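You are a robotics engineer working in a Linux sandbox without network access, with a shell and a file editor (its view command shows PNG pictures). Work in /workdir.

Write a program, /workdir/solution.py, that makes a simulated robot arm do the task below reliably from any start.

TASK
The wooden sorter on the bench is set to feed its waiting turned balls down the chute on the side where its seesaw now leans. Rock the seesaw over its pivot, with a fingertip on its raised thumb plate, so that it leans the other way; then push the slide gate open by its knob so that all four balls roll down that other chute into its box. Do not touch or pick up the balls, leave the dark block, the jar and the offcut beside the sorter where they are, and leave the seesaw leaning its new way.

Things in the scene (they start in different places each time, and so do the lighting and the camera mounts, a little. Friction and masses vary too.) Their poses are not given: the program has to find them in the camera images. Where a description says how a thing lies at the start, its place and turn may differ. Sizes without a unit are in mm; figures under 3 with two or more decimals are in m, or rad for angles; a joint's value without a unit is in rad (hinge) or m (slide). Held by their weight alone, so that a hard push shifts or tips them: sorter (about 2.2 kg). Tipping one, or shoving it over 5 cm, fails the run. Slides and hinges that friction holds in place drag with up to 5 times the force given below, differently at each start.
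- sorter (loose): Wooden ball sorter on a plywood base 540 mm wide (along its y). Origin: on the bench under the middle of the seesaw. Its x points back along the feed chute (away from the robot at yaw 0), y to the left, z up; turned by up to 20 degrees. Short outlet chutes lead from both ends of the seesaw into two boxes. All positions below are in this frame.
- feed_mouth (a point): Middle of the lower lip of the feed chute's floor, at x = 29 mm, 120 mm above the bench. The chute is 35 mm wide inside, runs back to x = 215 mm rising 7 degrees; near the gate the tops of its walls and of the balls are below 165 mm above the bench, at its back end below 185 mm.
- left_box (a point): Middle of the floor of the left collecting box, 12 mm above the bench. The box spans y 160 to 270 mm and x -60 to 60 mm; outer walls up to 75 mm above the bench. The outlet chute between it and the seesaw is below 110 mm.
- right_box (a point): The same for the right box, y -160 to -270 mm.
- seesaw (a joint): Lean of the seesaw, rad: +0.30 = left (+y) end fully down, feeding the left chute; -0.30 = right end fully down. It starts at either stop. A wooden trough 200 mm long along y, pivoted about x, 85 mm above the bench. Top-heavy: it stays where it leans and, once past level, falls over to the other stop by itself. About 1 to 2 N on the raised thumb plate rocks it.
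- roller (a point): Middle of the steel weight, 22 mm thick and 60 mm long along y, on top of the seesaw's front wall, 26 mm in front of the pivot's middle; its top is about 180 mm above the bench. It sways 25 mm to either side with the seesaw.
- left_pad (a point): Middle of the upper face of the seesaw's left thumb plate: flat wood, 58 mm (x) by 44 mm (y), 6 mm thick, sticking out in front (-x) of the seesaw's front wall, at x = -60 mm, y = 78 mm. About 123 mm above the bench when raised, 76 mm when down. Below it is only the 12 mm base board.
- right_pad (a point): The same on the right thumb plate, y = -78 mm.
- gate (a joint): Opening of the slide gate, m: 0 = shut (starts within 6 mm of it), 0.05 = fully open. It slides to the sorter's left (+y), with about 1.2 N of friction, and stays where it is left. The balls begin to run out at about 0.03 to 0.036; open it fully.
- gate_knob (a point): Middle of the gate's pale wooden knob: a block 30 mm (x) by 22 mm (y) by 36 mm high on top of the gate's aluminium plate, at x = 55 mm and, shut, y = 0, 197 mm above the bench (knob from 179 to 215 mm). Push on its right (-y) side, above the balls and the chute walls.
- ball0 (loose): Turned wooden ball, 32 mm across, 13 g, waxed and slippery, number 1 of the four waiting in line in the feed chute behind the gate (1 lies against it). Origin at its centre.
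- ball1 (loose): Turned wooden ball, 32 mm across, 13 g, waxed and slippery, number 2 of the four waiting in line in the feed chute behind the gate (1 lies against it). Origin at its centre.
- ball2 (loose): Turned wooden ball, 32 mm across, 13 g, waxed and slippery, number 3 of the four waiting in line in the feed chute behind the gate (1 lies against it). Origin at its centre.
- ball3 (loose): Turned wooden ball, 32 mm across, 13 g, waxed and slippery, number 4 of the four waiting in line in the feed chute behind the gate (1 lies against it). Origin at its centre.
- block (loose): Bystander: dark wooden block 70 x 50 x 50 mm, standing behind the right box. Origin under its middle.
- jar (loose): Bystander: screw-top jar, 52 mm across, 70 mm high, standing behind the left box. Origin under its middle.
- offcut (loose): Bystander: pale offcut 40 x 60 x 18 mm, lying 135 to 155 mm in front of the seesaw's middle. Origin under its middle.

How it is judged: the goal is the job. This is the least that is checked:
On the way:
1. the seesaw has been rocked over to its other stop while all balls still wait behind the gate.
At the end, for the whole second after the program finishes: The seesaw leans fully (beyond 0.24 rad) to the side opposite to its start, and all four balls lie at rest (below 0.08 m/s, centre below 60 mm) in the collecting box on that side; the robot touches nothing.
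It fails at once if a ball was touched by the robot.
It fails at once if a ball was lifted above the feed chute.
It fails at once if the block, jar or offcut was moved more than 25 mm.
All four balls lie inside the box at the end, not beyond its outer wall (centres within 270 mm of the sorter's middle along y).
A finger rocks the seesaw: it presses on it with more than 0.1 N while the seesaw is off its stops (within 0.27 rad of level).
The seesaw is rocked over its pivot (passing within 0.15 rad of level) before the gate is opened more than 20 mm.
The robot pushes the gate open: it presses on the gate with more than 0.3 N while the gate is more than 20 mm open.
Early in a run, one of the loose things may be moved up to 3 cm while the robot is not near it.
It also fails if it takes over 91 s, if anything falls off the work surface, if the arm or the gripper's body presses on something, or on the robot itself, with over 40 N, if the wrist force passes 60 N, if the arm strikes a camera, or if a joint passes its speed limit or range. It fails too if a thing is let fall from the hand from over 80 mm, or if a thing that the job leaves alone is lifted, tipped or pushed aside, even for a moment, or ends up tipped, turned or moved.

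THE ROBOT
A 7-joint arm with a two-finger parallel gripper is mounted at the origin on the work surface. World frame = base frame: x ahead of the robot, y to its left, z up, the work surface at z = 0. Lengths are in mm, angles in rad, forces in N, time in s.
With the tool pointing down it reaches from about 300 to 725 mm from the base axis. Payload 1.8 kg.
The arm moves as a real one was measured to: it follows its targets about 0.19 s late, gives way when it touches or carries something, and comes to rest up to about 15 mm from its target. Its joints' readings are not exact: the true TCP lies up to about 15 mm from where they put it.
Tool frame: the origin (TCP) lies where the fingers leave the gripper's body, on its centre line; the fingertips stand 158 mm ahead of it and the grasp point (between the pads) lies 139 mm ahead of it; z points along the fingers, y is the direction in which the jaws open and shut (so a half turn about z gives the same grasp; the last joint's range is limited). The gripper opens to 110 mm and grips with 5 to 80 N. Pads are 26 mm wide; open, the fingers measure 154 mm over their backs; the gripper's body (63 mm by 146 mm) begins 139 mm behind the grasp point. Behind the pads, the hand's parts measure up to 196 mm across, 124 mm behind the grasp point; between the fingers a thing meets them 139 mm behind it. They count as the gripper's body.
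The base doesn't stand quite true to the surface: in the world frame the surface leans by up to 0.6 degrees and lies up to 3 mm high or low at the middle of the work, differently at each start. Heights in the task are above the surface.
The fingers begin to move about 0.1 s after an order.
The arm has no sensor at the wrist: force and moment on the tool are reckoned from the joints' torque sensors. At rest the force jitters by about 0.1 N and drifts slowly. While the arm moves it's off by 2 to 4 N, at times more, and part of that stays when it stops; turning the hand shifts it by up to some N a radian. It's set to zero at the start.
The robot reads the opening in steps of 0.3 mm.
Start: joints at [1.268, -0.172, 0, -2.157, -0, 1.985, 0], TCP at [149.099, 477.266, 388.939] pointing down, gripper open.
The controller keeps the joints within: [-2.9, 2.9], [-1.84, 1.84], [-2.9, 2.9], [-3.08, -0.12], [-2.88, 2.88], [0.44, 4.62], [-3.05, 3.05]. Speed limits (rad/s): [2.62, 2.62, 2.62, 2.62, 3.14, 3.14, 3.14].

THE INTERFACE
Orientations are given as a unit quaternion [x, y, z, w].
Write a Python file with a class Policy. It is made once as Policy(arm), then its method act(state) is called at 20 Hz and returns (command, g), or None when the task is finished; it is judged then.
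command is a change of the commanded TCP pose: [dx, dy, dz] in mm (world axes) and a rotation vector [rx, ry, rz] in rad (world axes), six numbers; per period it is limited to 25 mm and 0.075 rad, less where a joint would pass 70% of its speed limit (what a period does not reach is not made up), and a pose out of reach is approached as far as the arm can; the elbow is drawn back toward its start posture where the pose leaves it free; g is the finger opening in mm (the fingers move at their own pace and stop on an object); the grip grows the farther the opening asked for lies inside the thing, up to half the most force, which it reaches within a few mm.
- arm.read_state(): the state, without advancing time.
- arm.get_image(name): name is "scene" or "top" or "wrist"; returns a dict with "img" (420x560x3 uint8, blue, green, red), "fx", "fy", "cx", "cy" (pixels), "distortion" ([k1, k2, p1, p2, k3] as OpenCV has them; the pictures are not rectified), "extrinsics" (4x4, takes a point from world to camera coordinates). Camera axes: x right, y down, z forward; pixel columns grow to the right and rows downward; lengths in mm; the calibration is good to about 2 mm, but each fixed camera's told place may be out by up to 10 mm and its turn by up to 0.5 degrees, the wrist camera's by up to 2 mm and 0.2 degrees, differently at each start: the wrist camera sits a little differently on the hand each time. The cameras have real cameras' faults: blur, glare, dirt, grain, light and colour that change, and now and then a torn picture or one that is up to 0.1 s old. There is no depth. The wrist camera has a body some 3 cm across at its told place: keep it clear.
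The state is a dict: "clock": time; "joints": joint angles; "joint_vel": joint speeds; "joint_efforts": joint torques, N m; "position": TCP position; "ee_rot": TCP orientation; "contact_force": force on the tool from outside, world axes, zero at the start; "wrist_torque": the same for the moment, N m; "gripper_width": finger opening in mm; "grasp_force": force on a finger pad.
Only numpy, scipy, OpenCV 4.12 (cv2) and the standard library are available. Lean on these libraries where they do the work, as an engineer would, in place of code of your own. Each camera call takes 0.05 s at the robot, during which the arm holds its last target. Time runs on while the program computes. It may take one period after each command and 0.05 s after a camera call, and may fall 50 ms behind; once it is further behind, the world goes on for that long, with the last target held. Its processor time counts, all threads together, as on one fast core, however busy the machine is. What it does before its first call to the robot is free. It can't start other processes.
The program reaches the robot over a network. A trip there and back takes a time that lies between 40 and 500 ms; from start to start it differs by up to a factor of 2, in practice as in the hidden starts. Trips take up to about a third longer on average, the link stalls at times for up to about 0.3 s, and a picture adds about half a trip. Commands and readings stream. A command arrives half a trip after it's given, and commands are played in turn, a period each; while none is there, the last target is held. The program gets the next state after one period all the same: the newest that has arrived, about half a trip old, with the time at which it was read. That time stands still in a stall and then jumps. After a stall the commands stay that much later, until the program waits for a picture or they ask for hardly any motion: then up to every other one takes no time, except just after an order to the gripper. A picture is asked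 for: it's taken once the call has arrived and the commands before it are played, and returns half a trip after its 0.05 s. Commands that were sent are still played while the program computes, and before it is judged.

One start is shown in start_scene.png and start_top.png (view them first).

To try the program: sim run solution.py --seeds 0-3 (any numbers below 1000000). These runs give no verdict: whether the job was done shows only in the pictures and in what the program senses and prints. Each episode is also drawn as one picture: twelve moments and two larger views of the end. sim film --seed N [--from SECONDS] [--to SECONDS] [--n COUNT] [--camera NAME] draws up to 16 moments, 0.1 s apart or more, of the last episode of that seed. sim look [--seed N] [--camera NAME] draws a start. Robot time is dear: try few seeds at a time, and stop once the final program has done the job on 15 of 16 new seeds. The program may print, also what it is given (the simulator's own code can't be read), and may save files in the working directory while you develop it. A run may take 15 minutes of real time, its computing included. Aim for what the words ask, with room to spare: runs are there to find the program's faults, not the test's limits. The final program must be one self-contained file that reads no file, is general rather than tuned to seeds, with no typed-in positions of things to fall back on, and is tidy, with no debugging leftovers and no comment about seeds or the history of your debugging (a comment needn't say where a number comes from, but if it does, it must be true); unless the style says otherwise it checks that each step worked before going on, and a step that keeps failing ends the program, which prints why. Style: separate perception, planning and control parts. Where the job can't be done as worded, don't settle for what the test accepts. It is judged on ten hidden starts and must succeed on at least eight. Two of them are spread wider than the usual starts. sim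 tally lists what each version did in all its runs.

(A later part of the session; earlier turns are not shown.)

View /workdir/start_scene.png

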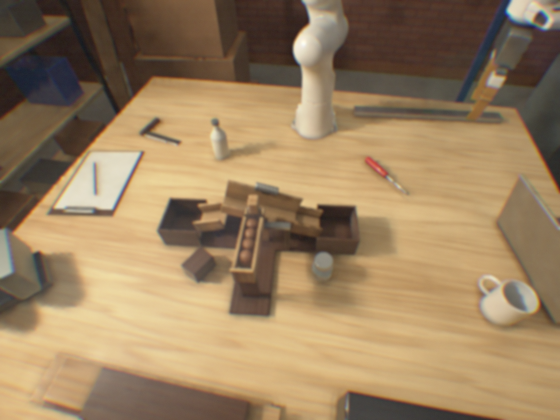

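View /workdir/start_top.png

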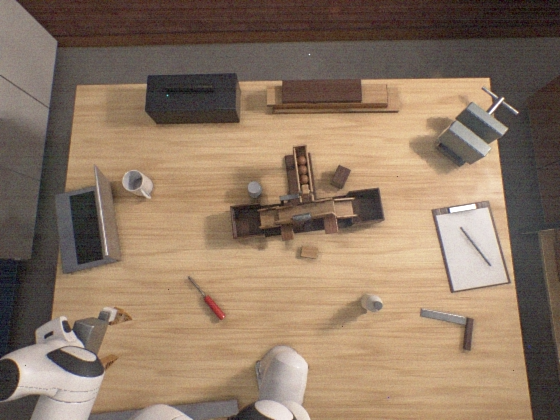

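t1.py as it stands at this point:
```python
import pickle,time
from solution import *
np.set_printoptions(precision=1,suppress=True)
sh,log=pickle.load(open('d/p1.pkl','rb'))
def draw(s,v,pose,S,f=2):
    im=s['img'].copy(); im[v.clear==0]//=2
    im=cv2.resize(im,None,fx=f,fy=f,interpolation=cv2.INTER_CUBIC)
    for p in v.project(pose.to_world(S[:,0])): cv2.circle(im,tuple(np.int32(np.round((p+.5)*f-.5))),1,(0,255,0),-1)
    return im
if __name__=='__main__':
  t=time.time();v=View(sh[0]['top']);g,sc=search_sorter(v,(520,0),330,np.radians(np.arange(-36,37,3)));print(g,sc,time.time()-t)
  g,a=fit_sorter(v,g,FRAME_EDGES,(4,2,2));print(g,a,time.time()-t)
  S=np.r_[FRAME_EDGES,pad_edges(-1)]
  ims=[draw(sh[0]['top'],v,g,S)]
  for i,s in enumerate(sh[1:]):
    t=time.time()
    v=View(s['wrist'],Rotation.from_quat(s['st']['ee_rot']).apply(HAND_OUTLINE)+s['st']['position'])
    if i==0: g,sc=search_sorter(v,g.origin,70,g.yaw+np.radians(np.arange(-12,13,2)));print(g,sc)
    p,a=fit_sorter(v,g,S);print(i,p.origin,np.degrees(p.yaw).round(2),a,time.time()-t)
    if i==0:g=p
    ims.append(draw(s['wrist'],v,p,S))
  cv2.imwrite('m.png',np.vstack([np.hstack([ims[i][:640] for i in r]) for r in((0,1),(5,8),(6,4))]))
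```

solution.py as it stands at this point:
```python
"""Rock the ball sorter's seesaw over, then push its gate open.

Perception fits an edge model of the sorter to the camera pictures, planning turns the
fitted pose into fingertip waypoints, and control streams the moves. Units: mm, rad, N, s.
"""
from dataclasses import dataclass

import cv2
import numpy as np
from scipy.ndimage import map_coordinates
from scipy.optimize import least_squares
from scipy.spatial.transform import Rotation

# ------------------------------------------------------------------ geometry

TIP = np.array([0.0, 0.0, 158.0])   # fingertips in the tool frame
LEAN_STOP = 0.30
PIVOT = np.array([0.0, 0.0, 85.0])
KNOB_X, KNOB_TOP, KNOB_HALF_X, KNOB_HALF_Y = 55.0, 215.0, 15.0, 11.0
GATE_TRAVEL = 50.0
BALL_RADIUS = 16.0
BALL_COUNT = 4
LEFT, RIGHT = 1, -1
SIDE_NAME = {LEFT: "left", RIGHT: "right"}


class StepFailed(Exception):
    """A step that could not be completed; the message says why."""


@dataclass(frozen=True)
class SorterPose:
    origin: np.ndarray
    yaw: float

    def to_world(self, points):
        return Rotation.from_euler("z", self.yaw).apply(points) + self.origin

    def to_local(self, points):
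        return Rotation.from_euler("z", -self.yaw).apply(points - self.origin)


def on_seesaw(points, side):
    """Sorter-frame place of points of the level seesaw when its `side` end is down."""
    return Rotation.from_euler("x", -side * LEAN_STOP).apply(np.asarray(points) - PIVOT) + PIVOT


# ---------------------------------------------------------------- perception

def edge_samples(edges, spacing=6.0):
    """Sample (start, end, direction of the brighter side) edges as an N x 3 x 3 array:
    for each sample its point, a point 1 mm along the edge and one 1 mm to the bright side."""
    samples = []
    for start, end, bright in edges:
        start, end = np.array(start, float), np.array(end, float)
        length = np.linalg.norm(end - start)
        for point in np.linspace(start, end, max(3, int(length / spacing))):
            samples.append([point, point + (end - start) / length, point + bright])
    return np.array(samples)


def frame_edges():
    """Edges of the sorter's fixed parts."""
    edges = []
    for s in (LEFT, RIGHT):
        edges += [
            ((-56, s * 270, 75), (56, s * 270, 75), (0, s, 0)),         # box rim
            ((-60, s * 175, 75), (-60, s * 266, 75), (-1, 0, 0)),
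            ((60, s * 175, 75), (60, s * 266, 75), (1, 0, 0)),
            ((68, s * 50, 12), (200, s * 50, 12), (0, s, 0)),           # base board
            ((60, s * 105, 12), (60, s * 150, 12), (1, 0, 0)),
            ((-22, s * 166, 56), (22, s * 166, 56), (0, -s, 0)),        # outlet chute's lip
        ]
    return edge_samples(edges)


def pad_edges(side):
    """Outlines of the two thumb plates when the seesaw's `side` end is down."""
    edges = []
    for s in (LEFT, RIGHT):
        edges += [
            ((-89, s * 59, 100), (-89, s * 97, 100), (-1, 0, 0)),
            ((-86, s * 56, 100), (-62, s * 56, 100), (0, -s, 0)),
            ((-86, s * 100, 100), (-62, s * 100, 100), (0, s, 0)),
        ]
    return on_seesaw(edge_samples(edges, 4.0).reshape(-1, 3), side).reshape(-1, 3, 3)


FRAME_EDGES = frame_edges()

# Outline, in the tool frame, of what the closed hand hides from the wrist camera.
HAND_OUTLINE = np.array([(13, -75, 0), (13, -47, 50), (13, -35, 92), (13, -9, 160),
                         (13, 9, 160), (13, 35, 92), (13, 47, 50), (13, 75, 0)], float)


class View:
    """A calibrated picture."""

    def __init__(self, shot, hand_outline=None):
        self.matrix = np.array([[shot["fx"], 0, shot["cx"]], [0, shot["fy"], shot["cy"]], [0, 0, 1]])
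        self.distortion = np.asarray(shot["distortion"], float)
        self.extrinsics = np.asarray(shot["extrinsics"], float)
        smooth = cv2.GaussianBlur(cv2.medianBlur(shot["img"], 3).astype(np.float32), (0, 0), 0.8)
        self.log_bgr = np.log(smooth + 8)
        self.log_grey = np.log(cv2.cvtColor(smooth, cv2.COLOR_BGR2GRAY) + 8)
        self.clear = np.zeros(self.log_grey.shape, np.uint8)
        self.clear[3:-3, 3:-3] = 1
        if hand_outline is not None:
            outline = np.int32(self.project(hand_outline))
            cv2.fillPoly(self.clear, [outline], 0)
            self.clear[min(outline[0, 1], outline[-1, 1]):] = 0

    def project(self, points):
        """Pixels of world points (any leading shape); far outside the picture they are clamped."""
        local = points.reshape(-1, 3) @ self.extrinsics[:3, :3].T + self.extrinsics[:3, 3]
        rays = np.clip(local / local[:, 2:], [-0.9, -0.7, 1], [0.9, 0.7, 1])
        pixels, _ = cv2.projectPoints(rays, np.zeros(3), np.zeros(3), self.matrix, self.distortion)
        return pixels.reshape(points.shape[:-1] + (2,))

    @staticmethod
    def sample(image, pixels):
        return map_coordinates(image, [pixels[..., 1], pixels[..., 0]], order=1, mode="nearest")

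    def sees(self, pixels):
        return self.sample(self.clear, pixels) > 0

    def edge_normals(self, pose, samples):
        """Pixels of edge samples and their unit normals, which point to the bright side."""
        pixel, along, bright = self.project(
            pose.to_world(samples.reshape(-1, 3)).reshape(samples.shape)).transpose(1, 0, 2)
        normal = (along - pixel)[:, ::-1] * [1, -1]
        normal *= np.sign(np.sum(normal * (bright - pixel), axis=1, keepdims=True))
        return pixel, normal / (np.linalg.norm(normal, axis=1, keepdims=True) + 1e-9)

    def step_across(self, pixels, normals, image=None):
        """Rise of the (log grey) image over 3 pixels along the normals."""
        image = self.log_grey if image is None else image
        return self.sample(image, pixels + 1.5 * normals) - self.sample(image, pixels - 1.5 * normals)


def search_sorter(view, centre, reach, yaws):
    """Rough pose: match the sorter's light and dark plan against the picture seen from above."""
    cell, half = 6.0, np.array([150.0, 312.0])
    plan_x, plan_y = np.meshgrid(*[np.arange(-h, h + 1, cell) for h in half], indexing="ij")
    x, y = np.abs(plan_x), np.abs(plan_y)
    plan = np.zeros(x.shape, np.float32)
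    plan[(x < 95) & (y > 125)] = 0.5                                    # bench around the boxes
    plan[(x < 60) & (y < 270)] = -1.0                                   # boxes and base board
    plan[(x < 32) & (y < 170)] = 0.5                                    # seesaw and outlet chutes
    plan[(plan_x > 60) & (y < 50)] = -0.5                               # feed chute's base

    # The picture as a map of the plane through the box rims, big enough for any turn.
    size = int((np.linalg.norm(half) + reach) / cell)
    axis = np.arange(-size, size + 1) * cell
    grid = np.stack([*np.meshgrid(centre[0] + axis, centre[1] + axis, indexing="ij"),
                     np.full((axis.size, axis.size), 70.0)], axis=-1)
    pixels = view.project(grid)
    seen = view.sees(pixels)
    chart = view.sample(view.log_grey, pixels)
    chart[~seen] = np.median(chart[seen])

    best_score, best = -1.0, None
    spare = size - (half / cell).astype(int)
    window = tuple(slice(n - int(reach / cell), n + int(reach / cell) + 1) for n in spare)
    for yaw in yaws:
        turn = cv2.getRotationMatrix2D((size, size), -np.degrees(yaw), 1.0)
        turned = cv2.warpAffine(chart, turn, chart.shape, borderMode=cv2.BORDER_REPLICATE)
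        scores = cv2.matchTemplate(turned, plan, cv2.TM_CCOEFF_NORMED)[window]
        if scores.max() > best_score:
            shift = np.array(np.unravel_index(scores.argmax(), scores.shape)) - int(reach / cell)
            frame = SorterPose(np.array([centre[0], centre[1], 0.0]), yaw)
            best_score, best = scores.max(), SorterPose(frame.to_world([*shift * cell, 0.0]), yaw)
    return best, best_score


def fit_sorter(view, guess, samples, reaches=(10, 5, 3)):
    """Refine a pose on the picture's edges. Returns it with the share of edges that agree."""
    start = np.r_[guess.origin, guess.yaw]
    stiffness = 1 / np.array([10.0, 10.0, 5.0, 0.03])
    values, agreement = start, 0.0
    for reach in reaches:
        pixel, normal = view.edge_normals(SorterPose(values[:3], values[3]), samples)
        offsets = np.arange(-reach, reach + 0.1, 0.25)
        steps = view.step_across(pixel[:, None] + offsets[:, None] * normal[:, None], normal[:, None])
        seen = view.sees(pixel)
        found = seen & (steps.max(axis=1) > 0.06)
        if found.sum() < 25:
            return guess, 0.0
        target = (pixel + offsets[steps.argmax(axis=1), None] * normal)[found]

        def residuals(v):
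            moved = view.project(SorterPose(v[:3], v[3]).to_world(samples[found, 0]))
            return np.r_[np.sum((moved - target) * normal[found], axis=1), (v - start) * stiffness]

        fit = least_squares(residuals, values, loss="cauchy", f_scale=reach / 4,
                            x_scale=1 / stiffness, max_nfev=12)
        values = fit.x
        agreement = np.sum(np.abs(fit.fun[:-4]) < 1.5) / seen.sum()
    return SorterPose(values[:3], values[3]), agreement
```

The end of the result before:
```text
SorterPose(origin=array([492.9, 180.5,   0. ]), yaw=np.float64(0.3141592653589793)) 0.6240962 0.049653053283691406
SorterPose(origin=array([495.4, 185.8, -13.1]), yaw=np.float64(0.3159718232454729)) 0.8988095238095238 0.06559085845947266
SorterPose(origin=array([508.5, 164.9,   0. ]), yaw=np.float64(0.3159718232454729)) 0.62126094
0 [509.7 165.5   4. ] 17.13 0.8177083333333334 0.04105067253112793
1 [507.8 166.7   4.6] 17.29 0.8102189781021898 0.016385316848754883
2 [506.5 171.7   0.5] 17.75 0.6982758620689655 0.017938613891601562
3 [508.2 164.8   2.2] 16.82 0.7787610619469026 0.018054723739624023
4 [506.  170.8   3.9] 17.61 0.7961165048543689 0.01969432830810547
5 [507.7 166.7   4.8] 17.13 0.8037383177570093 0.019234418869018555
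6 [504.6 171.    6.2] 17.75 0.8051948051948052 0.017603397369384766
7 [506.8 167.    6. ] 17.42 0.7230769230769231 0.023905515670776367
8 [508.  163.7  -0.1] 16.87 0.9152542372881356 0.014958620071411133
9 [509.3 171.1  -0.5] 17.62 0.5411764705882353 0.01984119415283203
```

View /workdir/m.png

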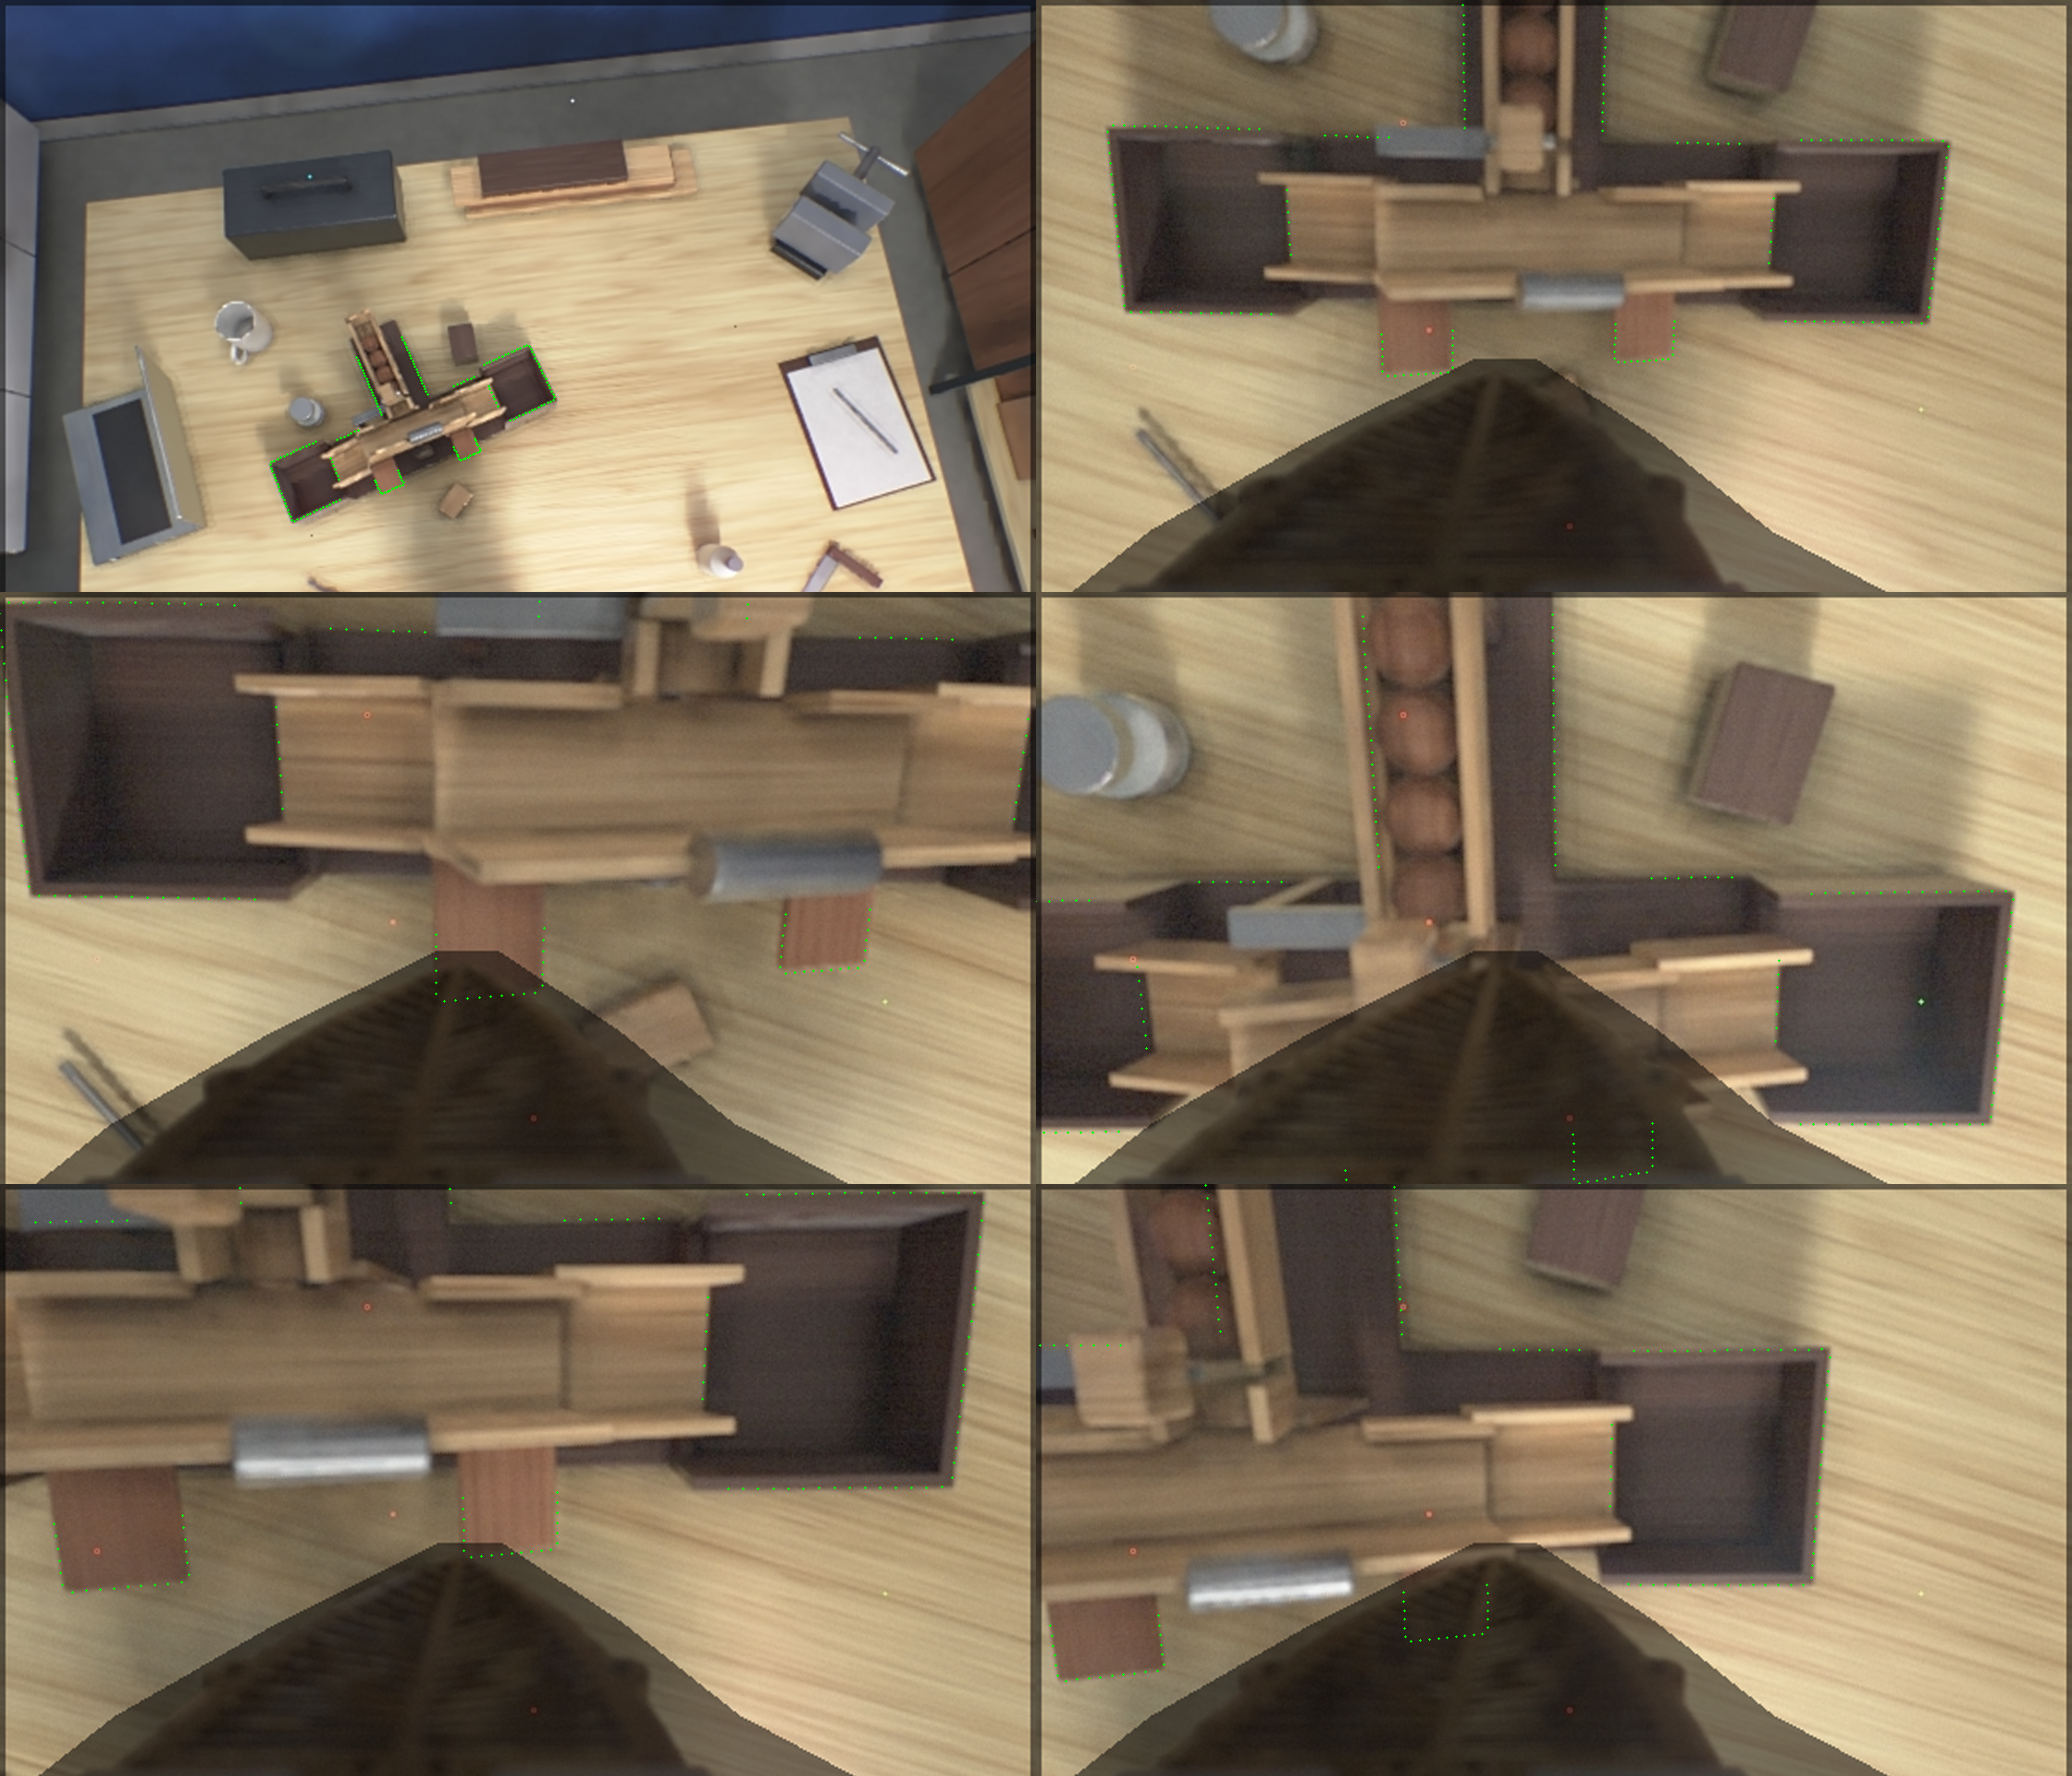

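```bash
cd /workdir; python3 - <<'E'
s=open('solution.py').read()
s=s.replace('''def on_seesaw(points, side):
    """Sorter-frame place of points of the level seesaw when its `side` end is down."""
    return Rotation.from_euler("x", -side * LEAN_STOP).apply(np.asarray(points) - PIVOT) + PIVOT
''','''def on_seesaw(points, lean):
    """Sorter-frame place, at a given lean, of points of the level seesaw."""
    return Rotation.from_euler("x", -lean).apply(np.asarray(points) - PIVOT) + PIVOT
''')
s=s.replace("reshape(-1, 3), side).reshape(-1, 3, 3)","reshape(-1, 3), side * LEAN_STOP).reshape(-1, 3, 3)")
s=s.replace('''lip
        ]''','''lip
            ((90, s * 23.5, 162), (205, s * 23.5, 176), (0, -s, 0)),    # feed chute's wall
            ((90, s * 17.5, 162), (205, s * 17.5, 176), (0, s, 0)),
        ]''')
s+='''

def measure_lean(view, pose):
    """The seesaw's lean, from where the grey roller sits on its wooden wall, and the contrast."""
    greyness = view.log_bgr[..., 0] - view.log_bgr[..., 2]
    roller = np.array([(x, y, 170.0) for x in (-30, -26, -22) for y in np.arange(-28.0, 29)])
    wall = np.array([(-26, s * y, 160.0) for s in (LEFT, RIGHT) for y in np.arange(33.0, 58)])
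    leans = np.arange(-0.40, 0.401, 0.01)
    contrasts = []
    for lean in leans:
        steel, wood = (view.sample(greyness, view.project(pose.to_world(on_seesaw(part, lean))))
                       for part in (roller, wall))
        contrasts.append(steel.mean() - wood.mean())
    return leans[np.argmax(contrasts)], max(contrasts)


def measure_gate(view, pose):
    return 50.0, 1.0


def count_balls(view, pose, side):
    return 4


# ------------------------------------------------------------------ planning

SEARCH_CENTRE, SEARCH_REACH = (520.0, 0.0), 330.0   # the part of the bench within the arm's reach
SURVEY_POINT = (-45.0, 0.0, 405.0)                  # from here the whole sorter is in view


def hand_rotation(pose):
    """Fingers down, jaws along the seesaw, wrist camera toward the feed chute."""
    return Rotation.from_euler("xz", [np.pi, pose.yaw])


@dataclass(frozen=True)
class Stroke:
    """Fingertip waypoints of one push, in the sorter's frame."""
    hover: tuple
    start: tuple
    end: tuple


def plan_press(raised_side, extra):
    """Press the raised thumb plate to well past level, from where the seesaw falls by itself."""
    x, y = -64.0, raised_side * 76.0
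    return Stroke(hover=(x, y, 215.0), start=(x, y, 142.0), end=(x, y, 84.0 - extra))


def plan_push(opening, extra):
    """Push the knob's right side with the back of a finger, above the gate's plate."""
    height = 193.0
    finger_back = 10.0      # half the thickness of the closed fingers at the knob's top edge
    touch = -KNOB_HALF_Y - finger_back
    y = touch + opening - 20.0
    return Stroke(hover=(KNOB_X, y, 245.0), start=(KNOB_X, y, height),
                  end=(KNOB_X, touch + GATE_TRAVEL + extra, height))


# ------------------------------------------------------------------- control

PERIOD = 0.05
TRAVEL_SPEED, APPROACH_SPEED, TURN_SPEED = 380.0, 120.0, 1.0
REACTION_TIME = 0.9     # network round trip plus the arm's lag
HOLD = np.zeros(6)


class Motion:
    """Fingertip moves, as generators that yield one command per period."""

    def __init__(self, state):
        self.state = state
        self.aim = self.tip                 # where the commands given so far should take the tip
        self.aim_rotation = self.rotation

    @property
    def rotation(self):
        return Rotation.from_quat(self.state["ee_rot"])

    @property
    def tip(self):
        return self.state["position"] + self.rotation.apply(TIP)

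    @property
    def force(self):
        return np.array(self.state["contact_force"])

    def wait(self, seconds):
        for _ in range(round(seconds / PERIOD)):
            yield HOLD

    def settle(self):
        """Wait until fresh readings show the arm at rest."""
        yield from self.wait(REACTION_TIME - 0.2)
        still = 0
        for _ in range(40):
            clock, tip = self.state["clock"], self.tip
            yield HOLD
            elapsed = self.state["clock"] - clock
            if elapsed > 0:
                still = still + 1 if np.linalg.norm(self.tip - tip) < 6.0 * elapsed else 0
            if still >= 3:
                break
        self.aim = self.tip

    def move(self, goal, speed, rotation=None, force_limit=None):
        """Move smoothly along a line. Returns False if it was cut short by the force limit."""
        shift, turn = goal - self.aim, np.zeros(3)
        if rotation is not None:
            self.aim_rotation = self.rotation
            turn = (rotation * self.aim_rotation.inv()).as_rotvec()
            shift = shift + self.aim_rotation.apply(TIP) - rotation.apply(TIP)
        duration = 1.5 * max(np.linalg.norm(shift) / speed, np.linalg.norm(turn) / TURN_SPEED, 0.2)
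        phase = np.linspace(0, 1, int(duration / PERIOD) + 2)
        free_force, origin = self.force, self.aim
        done = 0.0
        for share in np.diff(3 * phase ** 2 - 2 * phase ** 3):
            if force_limit is not None and np.linalg.norm(self.force - free_force) > force_limit:
                return False
            done += share
            self.aim = origin + done * (goal - origin)
            yield share * np.r_[shift, turn]
        return True

    def place(self, goal, speed, tolerance, force_limit, tries=3):
        """Move, then make up what the arm falls short by. False if stopped by the force limit."""
        free_force = self.force
        for _ in range(tries):
            free = yield from self.move(goal, speed, force_limit=force_limit)
            yield from self.settle()
            if not free or np.linalg.norm(self.force - free_force) > force_limit:
                return False
            if np.linalg.norm(self.tip - goal) < tolerance:
                break
        return True


# ---------------------------------------------------------------------- task

ATTEMPTS = 3


class Policy:
    def __init__(self, arm):
        self.arm = arm
        self.motion = None
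        self.steps = self.run()
        self.pose = None

    def act(self, state):
        if self.motion is None:
            self.motion = Motion(state)
        self.motion.state = state
        command = next(self.steps, None)
        return None if command is None else (command, 0.0)

    def run(self):
        try:
            self.find_sorter()
            yield from self.survey()
            _, lean = yield from self.survey()
            target = RIGHT if lean > 0 else LEFT
            yield from self.rock_seesaw(target)
            yield from self.open_gate(target)
        except StepFailed as failure:
            print(f"Stopped: {failure}")

    def wrist_view(self):
        hand = self.motion.rotation.apply(HAND_OUTLINE) + self.motion.state["position"]
        return View(self.arm.get_image("wrist"), hand)

    def find_sorter(self):
        for _ in range(ATTEMPTS):
            view = View(self.arm.get_image("top"))
            guess, score = search_sorter(view, SEARCH_CENTRE, SEARCH_REACH, np.radians(np.arange(-42, 43, 3)))
            _, agreement = fit_sorter(view, guess, FRAME_EDGES, reaches=(4, 2, 2))
            print('top', guess, score, agreement)
            if agreement > 0.5:
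                self.pose = guess
                return
        raise StepFailed("the top camera does not show the sorter")

    def survey(self):
        yield from self.motion.move(self.pose.to_world(SURVEY_POINT), TRAVEL_SPEED, hand_rotation(self.pose))
        yield from self.motion.settle()
        for _ in range(ATTEMPTS):
            view = self.wrist_view()
            guess, score = search_sorter(view, self.pose.origin, 72.0, self.pose.yaw + np.radians(np.arange(-16, 17, 2)))
            pose, agreement = fit_sorter(view, guess, FRAME_EDGES)
            lean, contrast = measure_lean(view, pose)
            print('survey', self.motion.state['clock'], pose, score, agreement, lean, contrast)
            if agreement > 0.5 and contrast > 0.1:
                self.pose = pose
                return view, lean
        raise StepFailed("the wrist camera does not show the sorter")

    def approach(self, stroke, edges):
        yield from self.motion.move(self.pose.to_world(stroke.hover), TRAVEL_SPEED, hand_rotation(self.pose))
        yield from self.motion.settle()
        pose, agreement = fit_sorter(self.wrist_view(), self.pose, edges, (14, 6, 3))
        print('hover', self.motion.state['clock'], pose, agreement)
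        self.pose = pose
        ok = yield from self.motion.place(self.pose.to_world(stroke.start), APPROACH_SPEED, 3.0, 10.0)
        print('start', ok, self.pose.to_local(self.motion.tip))

    def rock_seesaw(self, target):
        stroke = plan_press(target, 0)
        yield from self.approach(stroke, np.r_[FRAME_EDGES, pad_edges(-target)])
        ok = yield from self.motion.place(self.pose.to_world(stroke.end), 35.0, 5.0, 14.0, 2)
        print('end', ok, self.pose.to_local(self.motion.tip))
        self.wrist_view()
        yield from self.motion.move(self.pose.to_world(stroke.hover), APPROACH_SPEED * 1.5)
        _, lean = yield from self.survey()
        if lean * target < 0.24:
            raise StepFailed("not rocked")

    def open_gate(self, target):
        stroke = plan_push(0, 0)
        yield from self.approach(stroke, FRAME_EDGES)
        self.wrist_view()
        for extra in (-12, -4, 0, 4):
            ok = yield from self.motion.place(self.pose.to_world(plan_push(0, extra).end), 30.0, 1.5, 12.0, 1)
            print('end', ok, self.motion.state['clock'], self.pose.to_local(self.motion.tip), self.pose.to_local(self.motion.force + self.pose.origin))
            print(fit_sorter(self.wrist_view(), self.pose, FRAME_EDGES, (14, 6, 3)))
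        back = self.pose.to_local(self.motion.tip) - [0, 15, 0]
        yield from self.motion.move(self.pose.to_world(back), 60)
        yield from self.motion.move(self.pose.to_world(back + [0, 0, 60]), APPROACH_SPEED)
        yield from self.survey()
        yield from self.motion.move(self.pose.to_world((-20, target * 215, 260)), TRAVEL_SPEED)
        yield from self.motion.settle()
        self.wrist_view()
'''
open('solution.py','w').write(s)
E
cat > dbg.py <<'E'


import pickle as _pk, time as _t
np.set_printoptions(precision=1, suppress=True)
_Base = Policy
class _Arm:
    def __init__(s, arm, pol): s.arm, s.pol = arm, pol
    def read_state(s): return s.arm.read_state()
    def get_image(s, n):
        r = s.arm.get_image(n); p = s.pol.pose
        s.pol.shots.append(dict(name=n, shot=r, st=s.pol.motion.state, pose=None if p is None else (p.origin, p.yaw)))
        return r
class Policy(_Base):
    def __init__(s, arm):
        s.shots, s.log = [], []
        super().__init__(_Arm(arm, s))
    def act(s, st):
        r = super().act(st); p = s.pose
        s.log.append((st, None if r is None else r[0], None if p is None else (p.origin, p.yaw)))
        if r is None:
            f = f'd/r_{int(_t.time()*1000)}.pkl'; print(f); _pk.dump((s.shots, s.log), open(f, 'wb'))
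        return r
E
cat > t2.py <<'E'
from t1 import *
for i in (1,2,7):
    s=sh[i]; v=View(s['wrist'],Rotation.from_quat(s['st']['ee_rot']).apply(HAND_OUTLINE)+s['st']['position'])
    p,a=fit_sorter(v,SorterPose(np.array([508,167,3.]),.3),FRAME_EDGES);print(p,a,measure_lean(v,p))
E
python3 t2.py; cat solution.py dbg.py > dev.py; sim run dev.py --seeds 1-2
```

```text
SorterPose(origin=array([509.5, 165.4,   4.1]), yaw=np.float64(0.29945119271722603)) 0.8953488372093024 (np.float64(-0.31999999999999995), np.float32(0.35859188))
SorterPose(origin=array([507.7, 166.7,   4.6]), yaw=np.float64(0.30238579918317876)) 0.8120805369127517 (np.float64(-0.4), np.float32(0.37965196))
SorterPose(origin=array([504.6, 171. ,   6.3]), yaw=np.float64(0.30988737680486517)) 0.8496732026143791 (np.float64(-0.36), np.float32(0.38995835))
seed 1: ran (41.58 s, 0.05 s of it while the program computed)
  peaks (forces smoothed over 0.04 s; joint_speed as a share of its limit): {'wrist_N': 7.96, 'joint_speed': 0.34}
  printed:
    top SorterPose(origin=array([492.9, 180.5,   0. ]), yaw=np.float64(0.3141592653589793)) 0.6240962 0.8688524590163934
    survey 2.9417 SorterPose(origin=array([509.7, 165.8,   4.5]), yaw=np.float64(0.3001873399696616)) 0.61391175 0.9133333333333333 -0.33999999999999997 0.35257718
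    survey 4.6667 SorterPose(origin=array([509.9, 165.1,   4.1]), yaw=np.float64(0.2997263585264246)) 0.6165388 0.8860759493670886 -0.31999999999999995 0.3459914
    hover 6.9583 SorterPose(origin=array([506.3, 170.6,   3.5]), yaw=np.float64(0.30753779615478877)) 0.7636363636363637
    start True [-66.3  75.7 143. ]
    end True [-61.5  76.7  85.1]
    survey 17.4333 SorterPose(origin=array([509.8, 165.1,   4.4]), yaw=np.float64(0.3001744787524544)) 0.6256639 0.8670886075949367 0.3900000000000007 0.3781973
    hover 19.65 SorterPose(origin=array([507.1, 167. ,   5.9]), yaw=np.float64(0.30301346455971345)) 0.6978021978021978
    start True [ 55.  -40.7 192.7]
    end True 28.1167 [ 55.8  -1.6 192.6] [-3.6 -6.2  2.4]
    (SorterPose(origin=array([506.3, 169.5,   5.9]), yaw=np.float64(0.30477002338127734)), np.float64(0.6933333333333334))
    end True 30.7833 [ 55.7  24.9 192.8] [-2.5 -5.   1.6]
    (SorterPose(origin=array([505.6, 169.6,   4. ]), yaw=np.float64(0.3043090028599799)), np.float64(0.6824324324324325))
    end True 32.3917 [ 55.7  28.3 192.8] [-2.9 -5.1  1.3]
    (SorterPose(origin=array([505.7, 170.2,   4.9]), yaw=np.float64(0.3049669583204165)), np.float64(0.5067567567567568))
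    end True 34.0333 [ 55.7  28.5 192.9] [-3.2 -6.8  2. ]
    (SorterPose(origin=array([505.5, 170.4,   4.2]), yaw=np.float64(0.30522703821810826)), np.float64(0.5135135135135135))
    survey 37.35 SorterPose(origin=array([509.7, 165.4,   4.6]), yaw=np.float64(0.3007335941027831)) 0.61302453 0.9113924050632911 0.3900000000000007 0.36087584
    d/r_1799223829618.pkl
seed 2: ran (43.41 s, 0.05 s of it while the program computed)
  peaks (forces smoothed over 0.04 s; joint_speed as a share of its limit): {'wrist_N': 7.64, 'joint_speed': 0.34}
  printed:
    top SorterPose(origin=array([ 481.1, -119.8,    0. ]), yaw=np.float64(-0.3141592653589793)) 0.57367665 0.7950819672131147
    survey 3.875 SorterPose(origin=array([ 484.2, -135.4,    1.9]), yaw=np.float64(-0.30162633744726575)) 0.62394875 0.8366013071895425 0.36000000000000065 0.2758868
    survey 5.475 SorterPose(origin=array([ 483.7, -136.5,    1.7]), yaw=np.float64(-0.30261948627255936)) 0.61991817 0.8354430379746836 0.36000000000000065 0.28436625
    hover 8.175 SorterPose(origin=array([ 482.5, -135.6,    0.7]), yaw=np.float64(-0.3034746217623559)) 0.8316831683168316
    start True [-65.6 -75.6 142.9]
    end True [-62.  -76.   84.8]
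    survey 18.6917 SorterPose(origin=array([ 482.6, -137.1,    1.7]), yaw=np.float64(-0.3013656229052127)) 0.6325864 0.7926829268292683 -0.36 0.28755897
    hover 20.9833 SorterPose(origin=array([ 481.3, -135.7,   -0.5]), yaw=np.float64(-0.29956065680906707)) 0.5238095238095238
    start True [ 54.7 -41.2 193. ]
    end True 29.5583 [ 55.2  -1.5 192.5] [-1.  -9.4  4.2]
    (SorterPose(origin=array([ 483.4, -131.9,    3. ]), yaw=np.float64(-0.2976433966557689)), np.float64(0.4896551724137931))
    end True 32.2417 [ 55.1  24.6 192.7] [-1.4 -8.   2.6]
    (SorterPose(origin=array([ 482.9, -131. ,    2.4]), yaw=np.float64(-0.29421414941738644)), np.float64(0.5815602836879432))
    end True 34.0167 [ 55.1  29.4 192.8] [-1.7 -8.3  2.8]
    (SorterPose(origin=array([ 483.2, -131. ,    2.7]), yaw=np.float64(-0.29387682488805583)), np.float64(0.6521739130434783))
    end True 35.625 [ 55.1  29.5 192.9] [-2.  -9.6  3.2]
    (SorterPose(origin=array([ 484.1, -130.8,    3.1]), yaw=np.float64(-0.2966469152180946)), np.float64(0.6714285714285714))
    survey 39.175 SorterPose(origin=array([ 483.2, -136.6,    1.7]), yaw=np.float64(-0.30145546246369)) 0.63226837 0.8176100628930818 -0.37 0.31315446
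    d/r_1799223828543.pkl
seed 1 drawn, picture: /workdir/pics/film_4_1.png
seed 2 drawn, picture: /workdir/pics/film_4_2.png
2 run
```

```bash
cd /workdir; cat > show.py <<'E'
import pickle,sys,cv2,numpy as np
from solution import *
np.set_printoptions(precision=1,suppress=True,linewidth=150)
ims=[]
for f in sys.argv[1:]:
    sh,log=pickle.load(open(f,'rb'))
    ims+=[sh[i]['shot']['img'] for i in (2,4,5,7,10,11,12,13,8)]
    c=log[0][0]['position'].copy()
    for i,(st,cmd,p) in enumerate(log):
        if cmd is not None: c=c+cmd[:3]
        if i%6==0 and p and 8<st['clock']<36:
            P=SorterPose(*p); r=Rotation.from_quat(st['ee_rot'])
            if f==sys.argv[2]: print(round(st['clock'],2),P.to_local(c-[0,0,158]),P.to_local(st['position']+r.apply(TIP)),P.to_local(st['contact_force']+P.origin))
cv2.imwrite('m.png',np.vstack([np.hstack([x[:300] for x in ims[i:i+3]]) for i in range(0,len(ims),3)]))
E
python3 show.py d/r_1799223829618.pkl d/r_1799223828543.pkl
```

View /workdir/m.png

```text
8.13 [-63.3 -75.4 220. ] [-65.4 -75.6 218.6] [-2.4 -1.2 -0.3]
8.81 [-61.8 -75.9 204.3] [-64.5 -78.  219.9] [-1.7 -1.3 -0.4]
9.13 [-61.8 -75.8 170.7] [-64.3 -77.7 217. ] [-2.  -2.   0.9]
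9.45 [-61.8 -75.6 145.6] [-66.3 -76.9 193.2] [-1.9 -2.8  1.8]
9.76 [-61.8 -75.6 143.4] [-66.9 -76.4 160.7] [-1.9 -1.8  1.7]
10.0 [-61.8 -75.6 143.4] [-67.6 -76.3 144.2] [-1.6 -2.4 -0.1]
10.35 [-61.8 -75.6 143.4] [-66.9 -76.4 143.1] [-1.9 -2.2 -0. ]
10.66 [-59.5 -75.3 142.5] [-66.8 -76.4 143.2] [-1.7 -2.1 -0.2]
10.95 [-59.  -75.2 142.3] [-66.7 -76.3 143.3] [-1.6 -2.4 -0.3]
11.26 [-59.  -75.2 142.3] [-65.6 -75.6 143.2] [-1.7 -2.6 -0.1]
11.56 [-59.  -75.2 142.3] [-65.6 -75.6 142.9] [-1.8 -2.8  0. ]
11.82 [-58.9 -75.2 140.7] [-65.6 -75.6 142.9] [-1.7 -2.8  0. ]
12.15 [-58.8 -75.2 135.2] [-65.5 -75.6 142.9] [-1.7 -2.6  0.1]
12.45 [-58.6 -75.3 127. ] [-64.6 -75.7 141.2] [-1.5 -2.6  0.4]
12.75 [-58.3 -75.3 117.2] [-63.7 -75.9 135.2] [-1.2 -2.7  0.9]
13.04 [-58.  -75.4 106.8] [-63.5 -75.8 126.5] [-1.2 -2.5  0.7]
13.36 [-57.8 -75.5  97.1] [-62.5 -76.4 117.6] [-1.6 -2.9  2.3]
13.66 [-57.6 -75.5  89.3] [-62.3 -76.4 106.8] [-1.1 -2.   1.4]
13.95 [-57.4 -75.6  84.4] [-62.5 -76.   96.7] [-0.4 -2.   0.3]
14.24 [-57.4 -75.6  83.4] [-62.4 -75.9  89.4] [-0.5 -1.4  0.2]
14.49 [-57.4 -75.6  83.4] [-62.2 -75.9  85.8] [-0.4 -1.3  0.5]
14.86 [-57.4 -75.6  83.4] [-62.  -76.   84.8] [-0.8 -1.   0.5]
15.53 [-57.5 -75.6  90. ] [-62.  -76.   84.8] [-0.6 -1.   0.6]
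15.82 [-58.1 -75.6 130.9] [-62.  -76.   84.8] [-0.6 -0.9  0.6]
16.13 [-58.9 -75.6 182.4] [-59.3 -76.4  92.6] [-1.5 -1.3 -2.7]
16.44 [-59.4 -75.6 212.8] [-56.3 -77.  141.2] [-0.6 -0.6 -2.1]
16.77 [-55.8 -59.8 253.2] [-57.5 -76.9 194. ] [-1.4 -2.9 -1.2]
17.06 [-47.  -21.4 349.3] [-58.6 -75.1 213.8] [-1.5 -3.2 -2.3]
17.34 [-42.1   0.3 403.6] [-55.9 -62.2 246.7] [-2.5 -2.6 -3. ]
17.64 [-42.1   0.3 403.6] [-46.2 -24.2 345.5] [-0.9 -2.  -1. ]
17.94 [-42.1   0.3 403.6] [-45.   -2.7 404.1] [-2.3 -1.9 -0.2]
18.25 [-42.1   0.3 403.6] [-41.7  -2.6 398.1] [-1.6 -1.1  1.9]
18.51 [-42.1   0.3 403.6] [-40.9  -2.6 397.8] [-2.2 -0.9  1.5]
19.38 [-25.5  -5.3 375.9] [-41.4   0.2 397.6] [-2.  -1.1  0.7]
19.62 [ 29.7 -28.  289.6] [-41.3  -0.  397.1] [-2.6 -0.8  1.3]
19.98 [ 55.1 -38.4 250.1] [ -6.8 -11.9 347. ] [-2.5 -0.8  0.7]
20.27 [ 55.1 -38.4 250.1] [ 40.3 -29.1 259.5] [-1.  -1.8 -1.3]
20.59 [ 55.1 -38.4 250.1] [ 49.9 -33.  239.3] [-1.6 -1.9 -1. ]
20.88 [ 55.1 -38.4 250.1] [ 52.7 -33.1 244.2] [-2.  -2.1 -1.8]
21.62 [ 56.8 -41.4 236.7] [ 54.3 -34.1 246.3] [-1.9 -1.8 -1.8]
21.92 [ 57.3 -45.5 205.2] [ 54.1 -34.1 245.8] [-1.4 -2.1 -0.7]
22.18 [ 57.4 -46.3 199. ] [ 54.1 -35.9 226.7] [-1.4 -0.9  1.6]
22.52 [ 57.4 -46.3 199. ] [ 53.3 -39.7 197.2] [-1.2 -3.1 -0.1]
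22.8 [ 57.4 -46.3 199. ] [ 54.  -39.8 196.9] [-1.5 -3.3  0.4]
23.12 [ 57.9 -47.  196.6] [ 54.1 -39.8 196.9] [-1.6 -3.2  0.5]
23.4 [ 58.3 -47.5 195.1] [ 54.1 -39.8 196.9] [-1.7 -3.   0.5]
23.7 [ 58.3 -47.5 195.1] [ 54.7 -40.6 196.4] [-1.9 -3.   0.7]
24.02 [ 58.3 -47.5 195.1] [ 54.5 -40.9 196. ] [-1.8 -2.9  1. ]
24.29 [ 58.6 -47.5 193.2] [ 54.5 -40.9 196. ] [-1.8 -2.9  1.1]
24.62 [ 58.8 -47.6 192. ] [ 54.6 -40.9 195.9] [-1.7 -3.   1.2]
24.9 [ 58.8 -47.6 192. ] [ 54.7 -41.1 193.7] [-1.4 -3.4  1.6]
25.21 [ 58.8 -47.6 192. ] [ 54.7 -41.1 193. ] [-1.4 -3.4  1.5]
25.92 [ 58.8 -46.8 192. ] [ 54.7 -41.2 193. ] [-1.2 -3.4  1.4]
26.21 [ 58.8 -43.1 192. ] [ 54.7 -41.2 193. ] [-1.2 -3.5  1.5]
26.37 [ 58.8 -37.1 192. ] [ 54.7 -41.2 193. ] [-1.3 -3.5  1.2]
26.79 [ 58.9 -29.3 192. ] [ 54.8 -39.5 193. ] [-1.5 -4.8  1.1]
27.12 [ 58.9 -20.7 192. ] [ 54.9 -34.5 192.9] [-1.7 -5.4  0.4]
27.4 [ 58.9 -11.9 192. ] [ 55.  -27.6 192.7] [-1.7 -5.   0.4]
27.71 [ 59.   -3.6 192. ] [ 55.2 -18.7 192.6] [-1.2 -4.3  0.5]
27.99 [ 59.    3.4 192. ] [ 55.2 -16.8 192.5] [-1.9 -7.7  1.1]
28.32 [ 59.    8.3 192. ] [ 55.2 -15.  192.5] [-2.  -9.4  2.5]
28.61 [ 59.   10.5 192. ] [ 55.2  -8.3 192.5] [-1.4 -9.1  2.9]
28.89 [ 59.   10.6 192. ] [ 55.2  -3.9 192.5] [-0.6 -9.   3.8]
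29.22 [ 59.   10.6 192. ] [ 55.2  -1.8 192.5] [-0.6 -9.4  3.9]
29.51 [ 59.   10.6 192. ] [ 55.2  -1.6 192.5] [-1.1 -9.5  4. ]
30.29 [ 59.   13.9 192.1] [ 55.2  -0.9 192.5] [-1.2 -9.6  4. ]
30.6 [ 58.9  21.6 192.2] [ 55.2   0.  192.5] [-1.2 -9.8  3.8]
30.9 [ 58.9  30.2 192.4] [ 55.2   5.6 192.5] [-1.1 -9.5  4. ]
31.2 [ 58.8  36.2 192.5] [ 55.2   8.2 192.6] [ -1.  -10.    3.8]
31.48 [ 58.8  37.1 192.5] [ 55.1  14.9 192.6] [-0.8 -8.7  3.5]
31.79 [ 58.8  37.1 192.5] [ 55.1  22.6 192.7] [-1. -8.  3.]
32.07 [ 58.8  37.1 192.5] [ 55.1  24.6 192.7] [-1.3 -7.9  2.6]
32.99 [ 58.8  39.7 192.7] [ 55.1  25.3 192.8] [-1.5 -8.1  2.8]
33.27 [ 58.7  41.5 192.8] [ 55.1  25.6 192.8] [-1.6 -8.4  2.8]
33.58 [ 58.7  41.5 192.8] [ 55.1  29.3 192.8] [-1.9 -7.8  2.3]
33.85 [ 58.7  41.5 192.8] [ 55.1  29.4 192.8] [-1.9 -8.2  2.7]
34.54 [ 58.7  43.6 192.9] [ 55.1  29.4 192.8] [-1.8 -8.4  2.6]
34.86 [ 58.7  45.  192.9] [ 55.1  29.5 192.8] [-1.6 -8.6  2.6]
35.18 [ 58.7  45.  192.9] [ 55.1  29.5 192.9] [-2.1 -9.7  3.1]
35.48 [ 58.7  45.  192.9] [ 55.1  29.5 192.9] [-1.9 -9.7  3.2]
```

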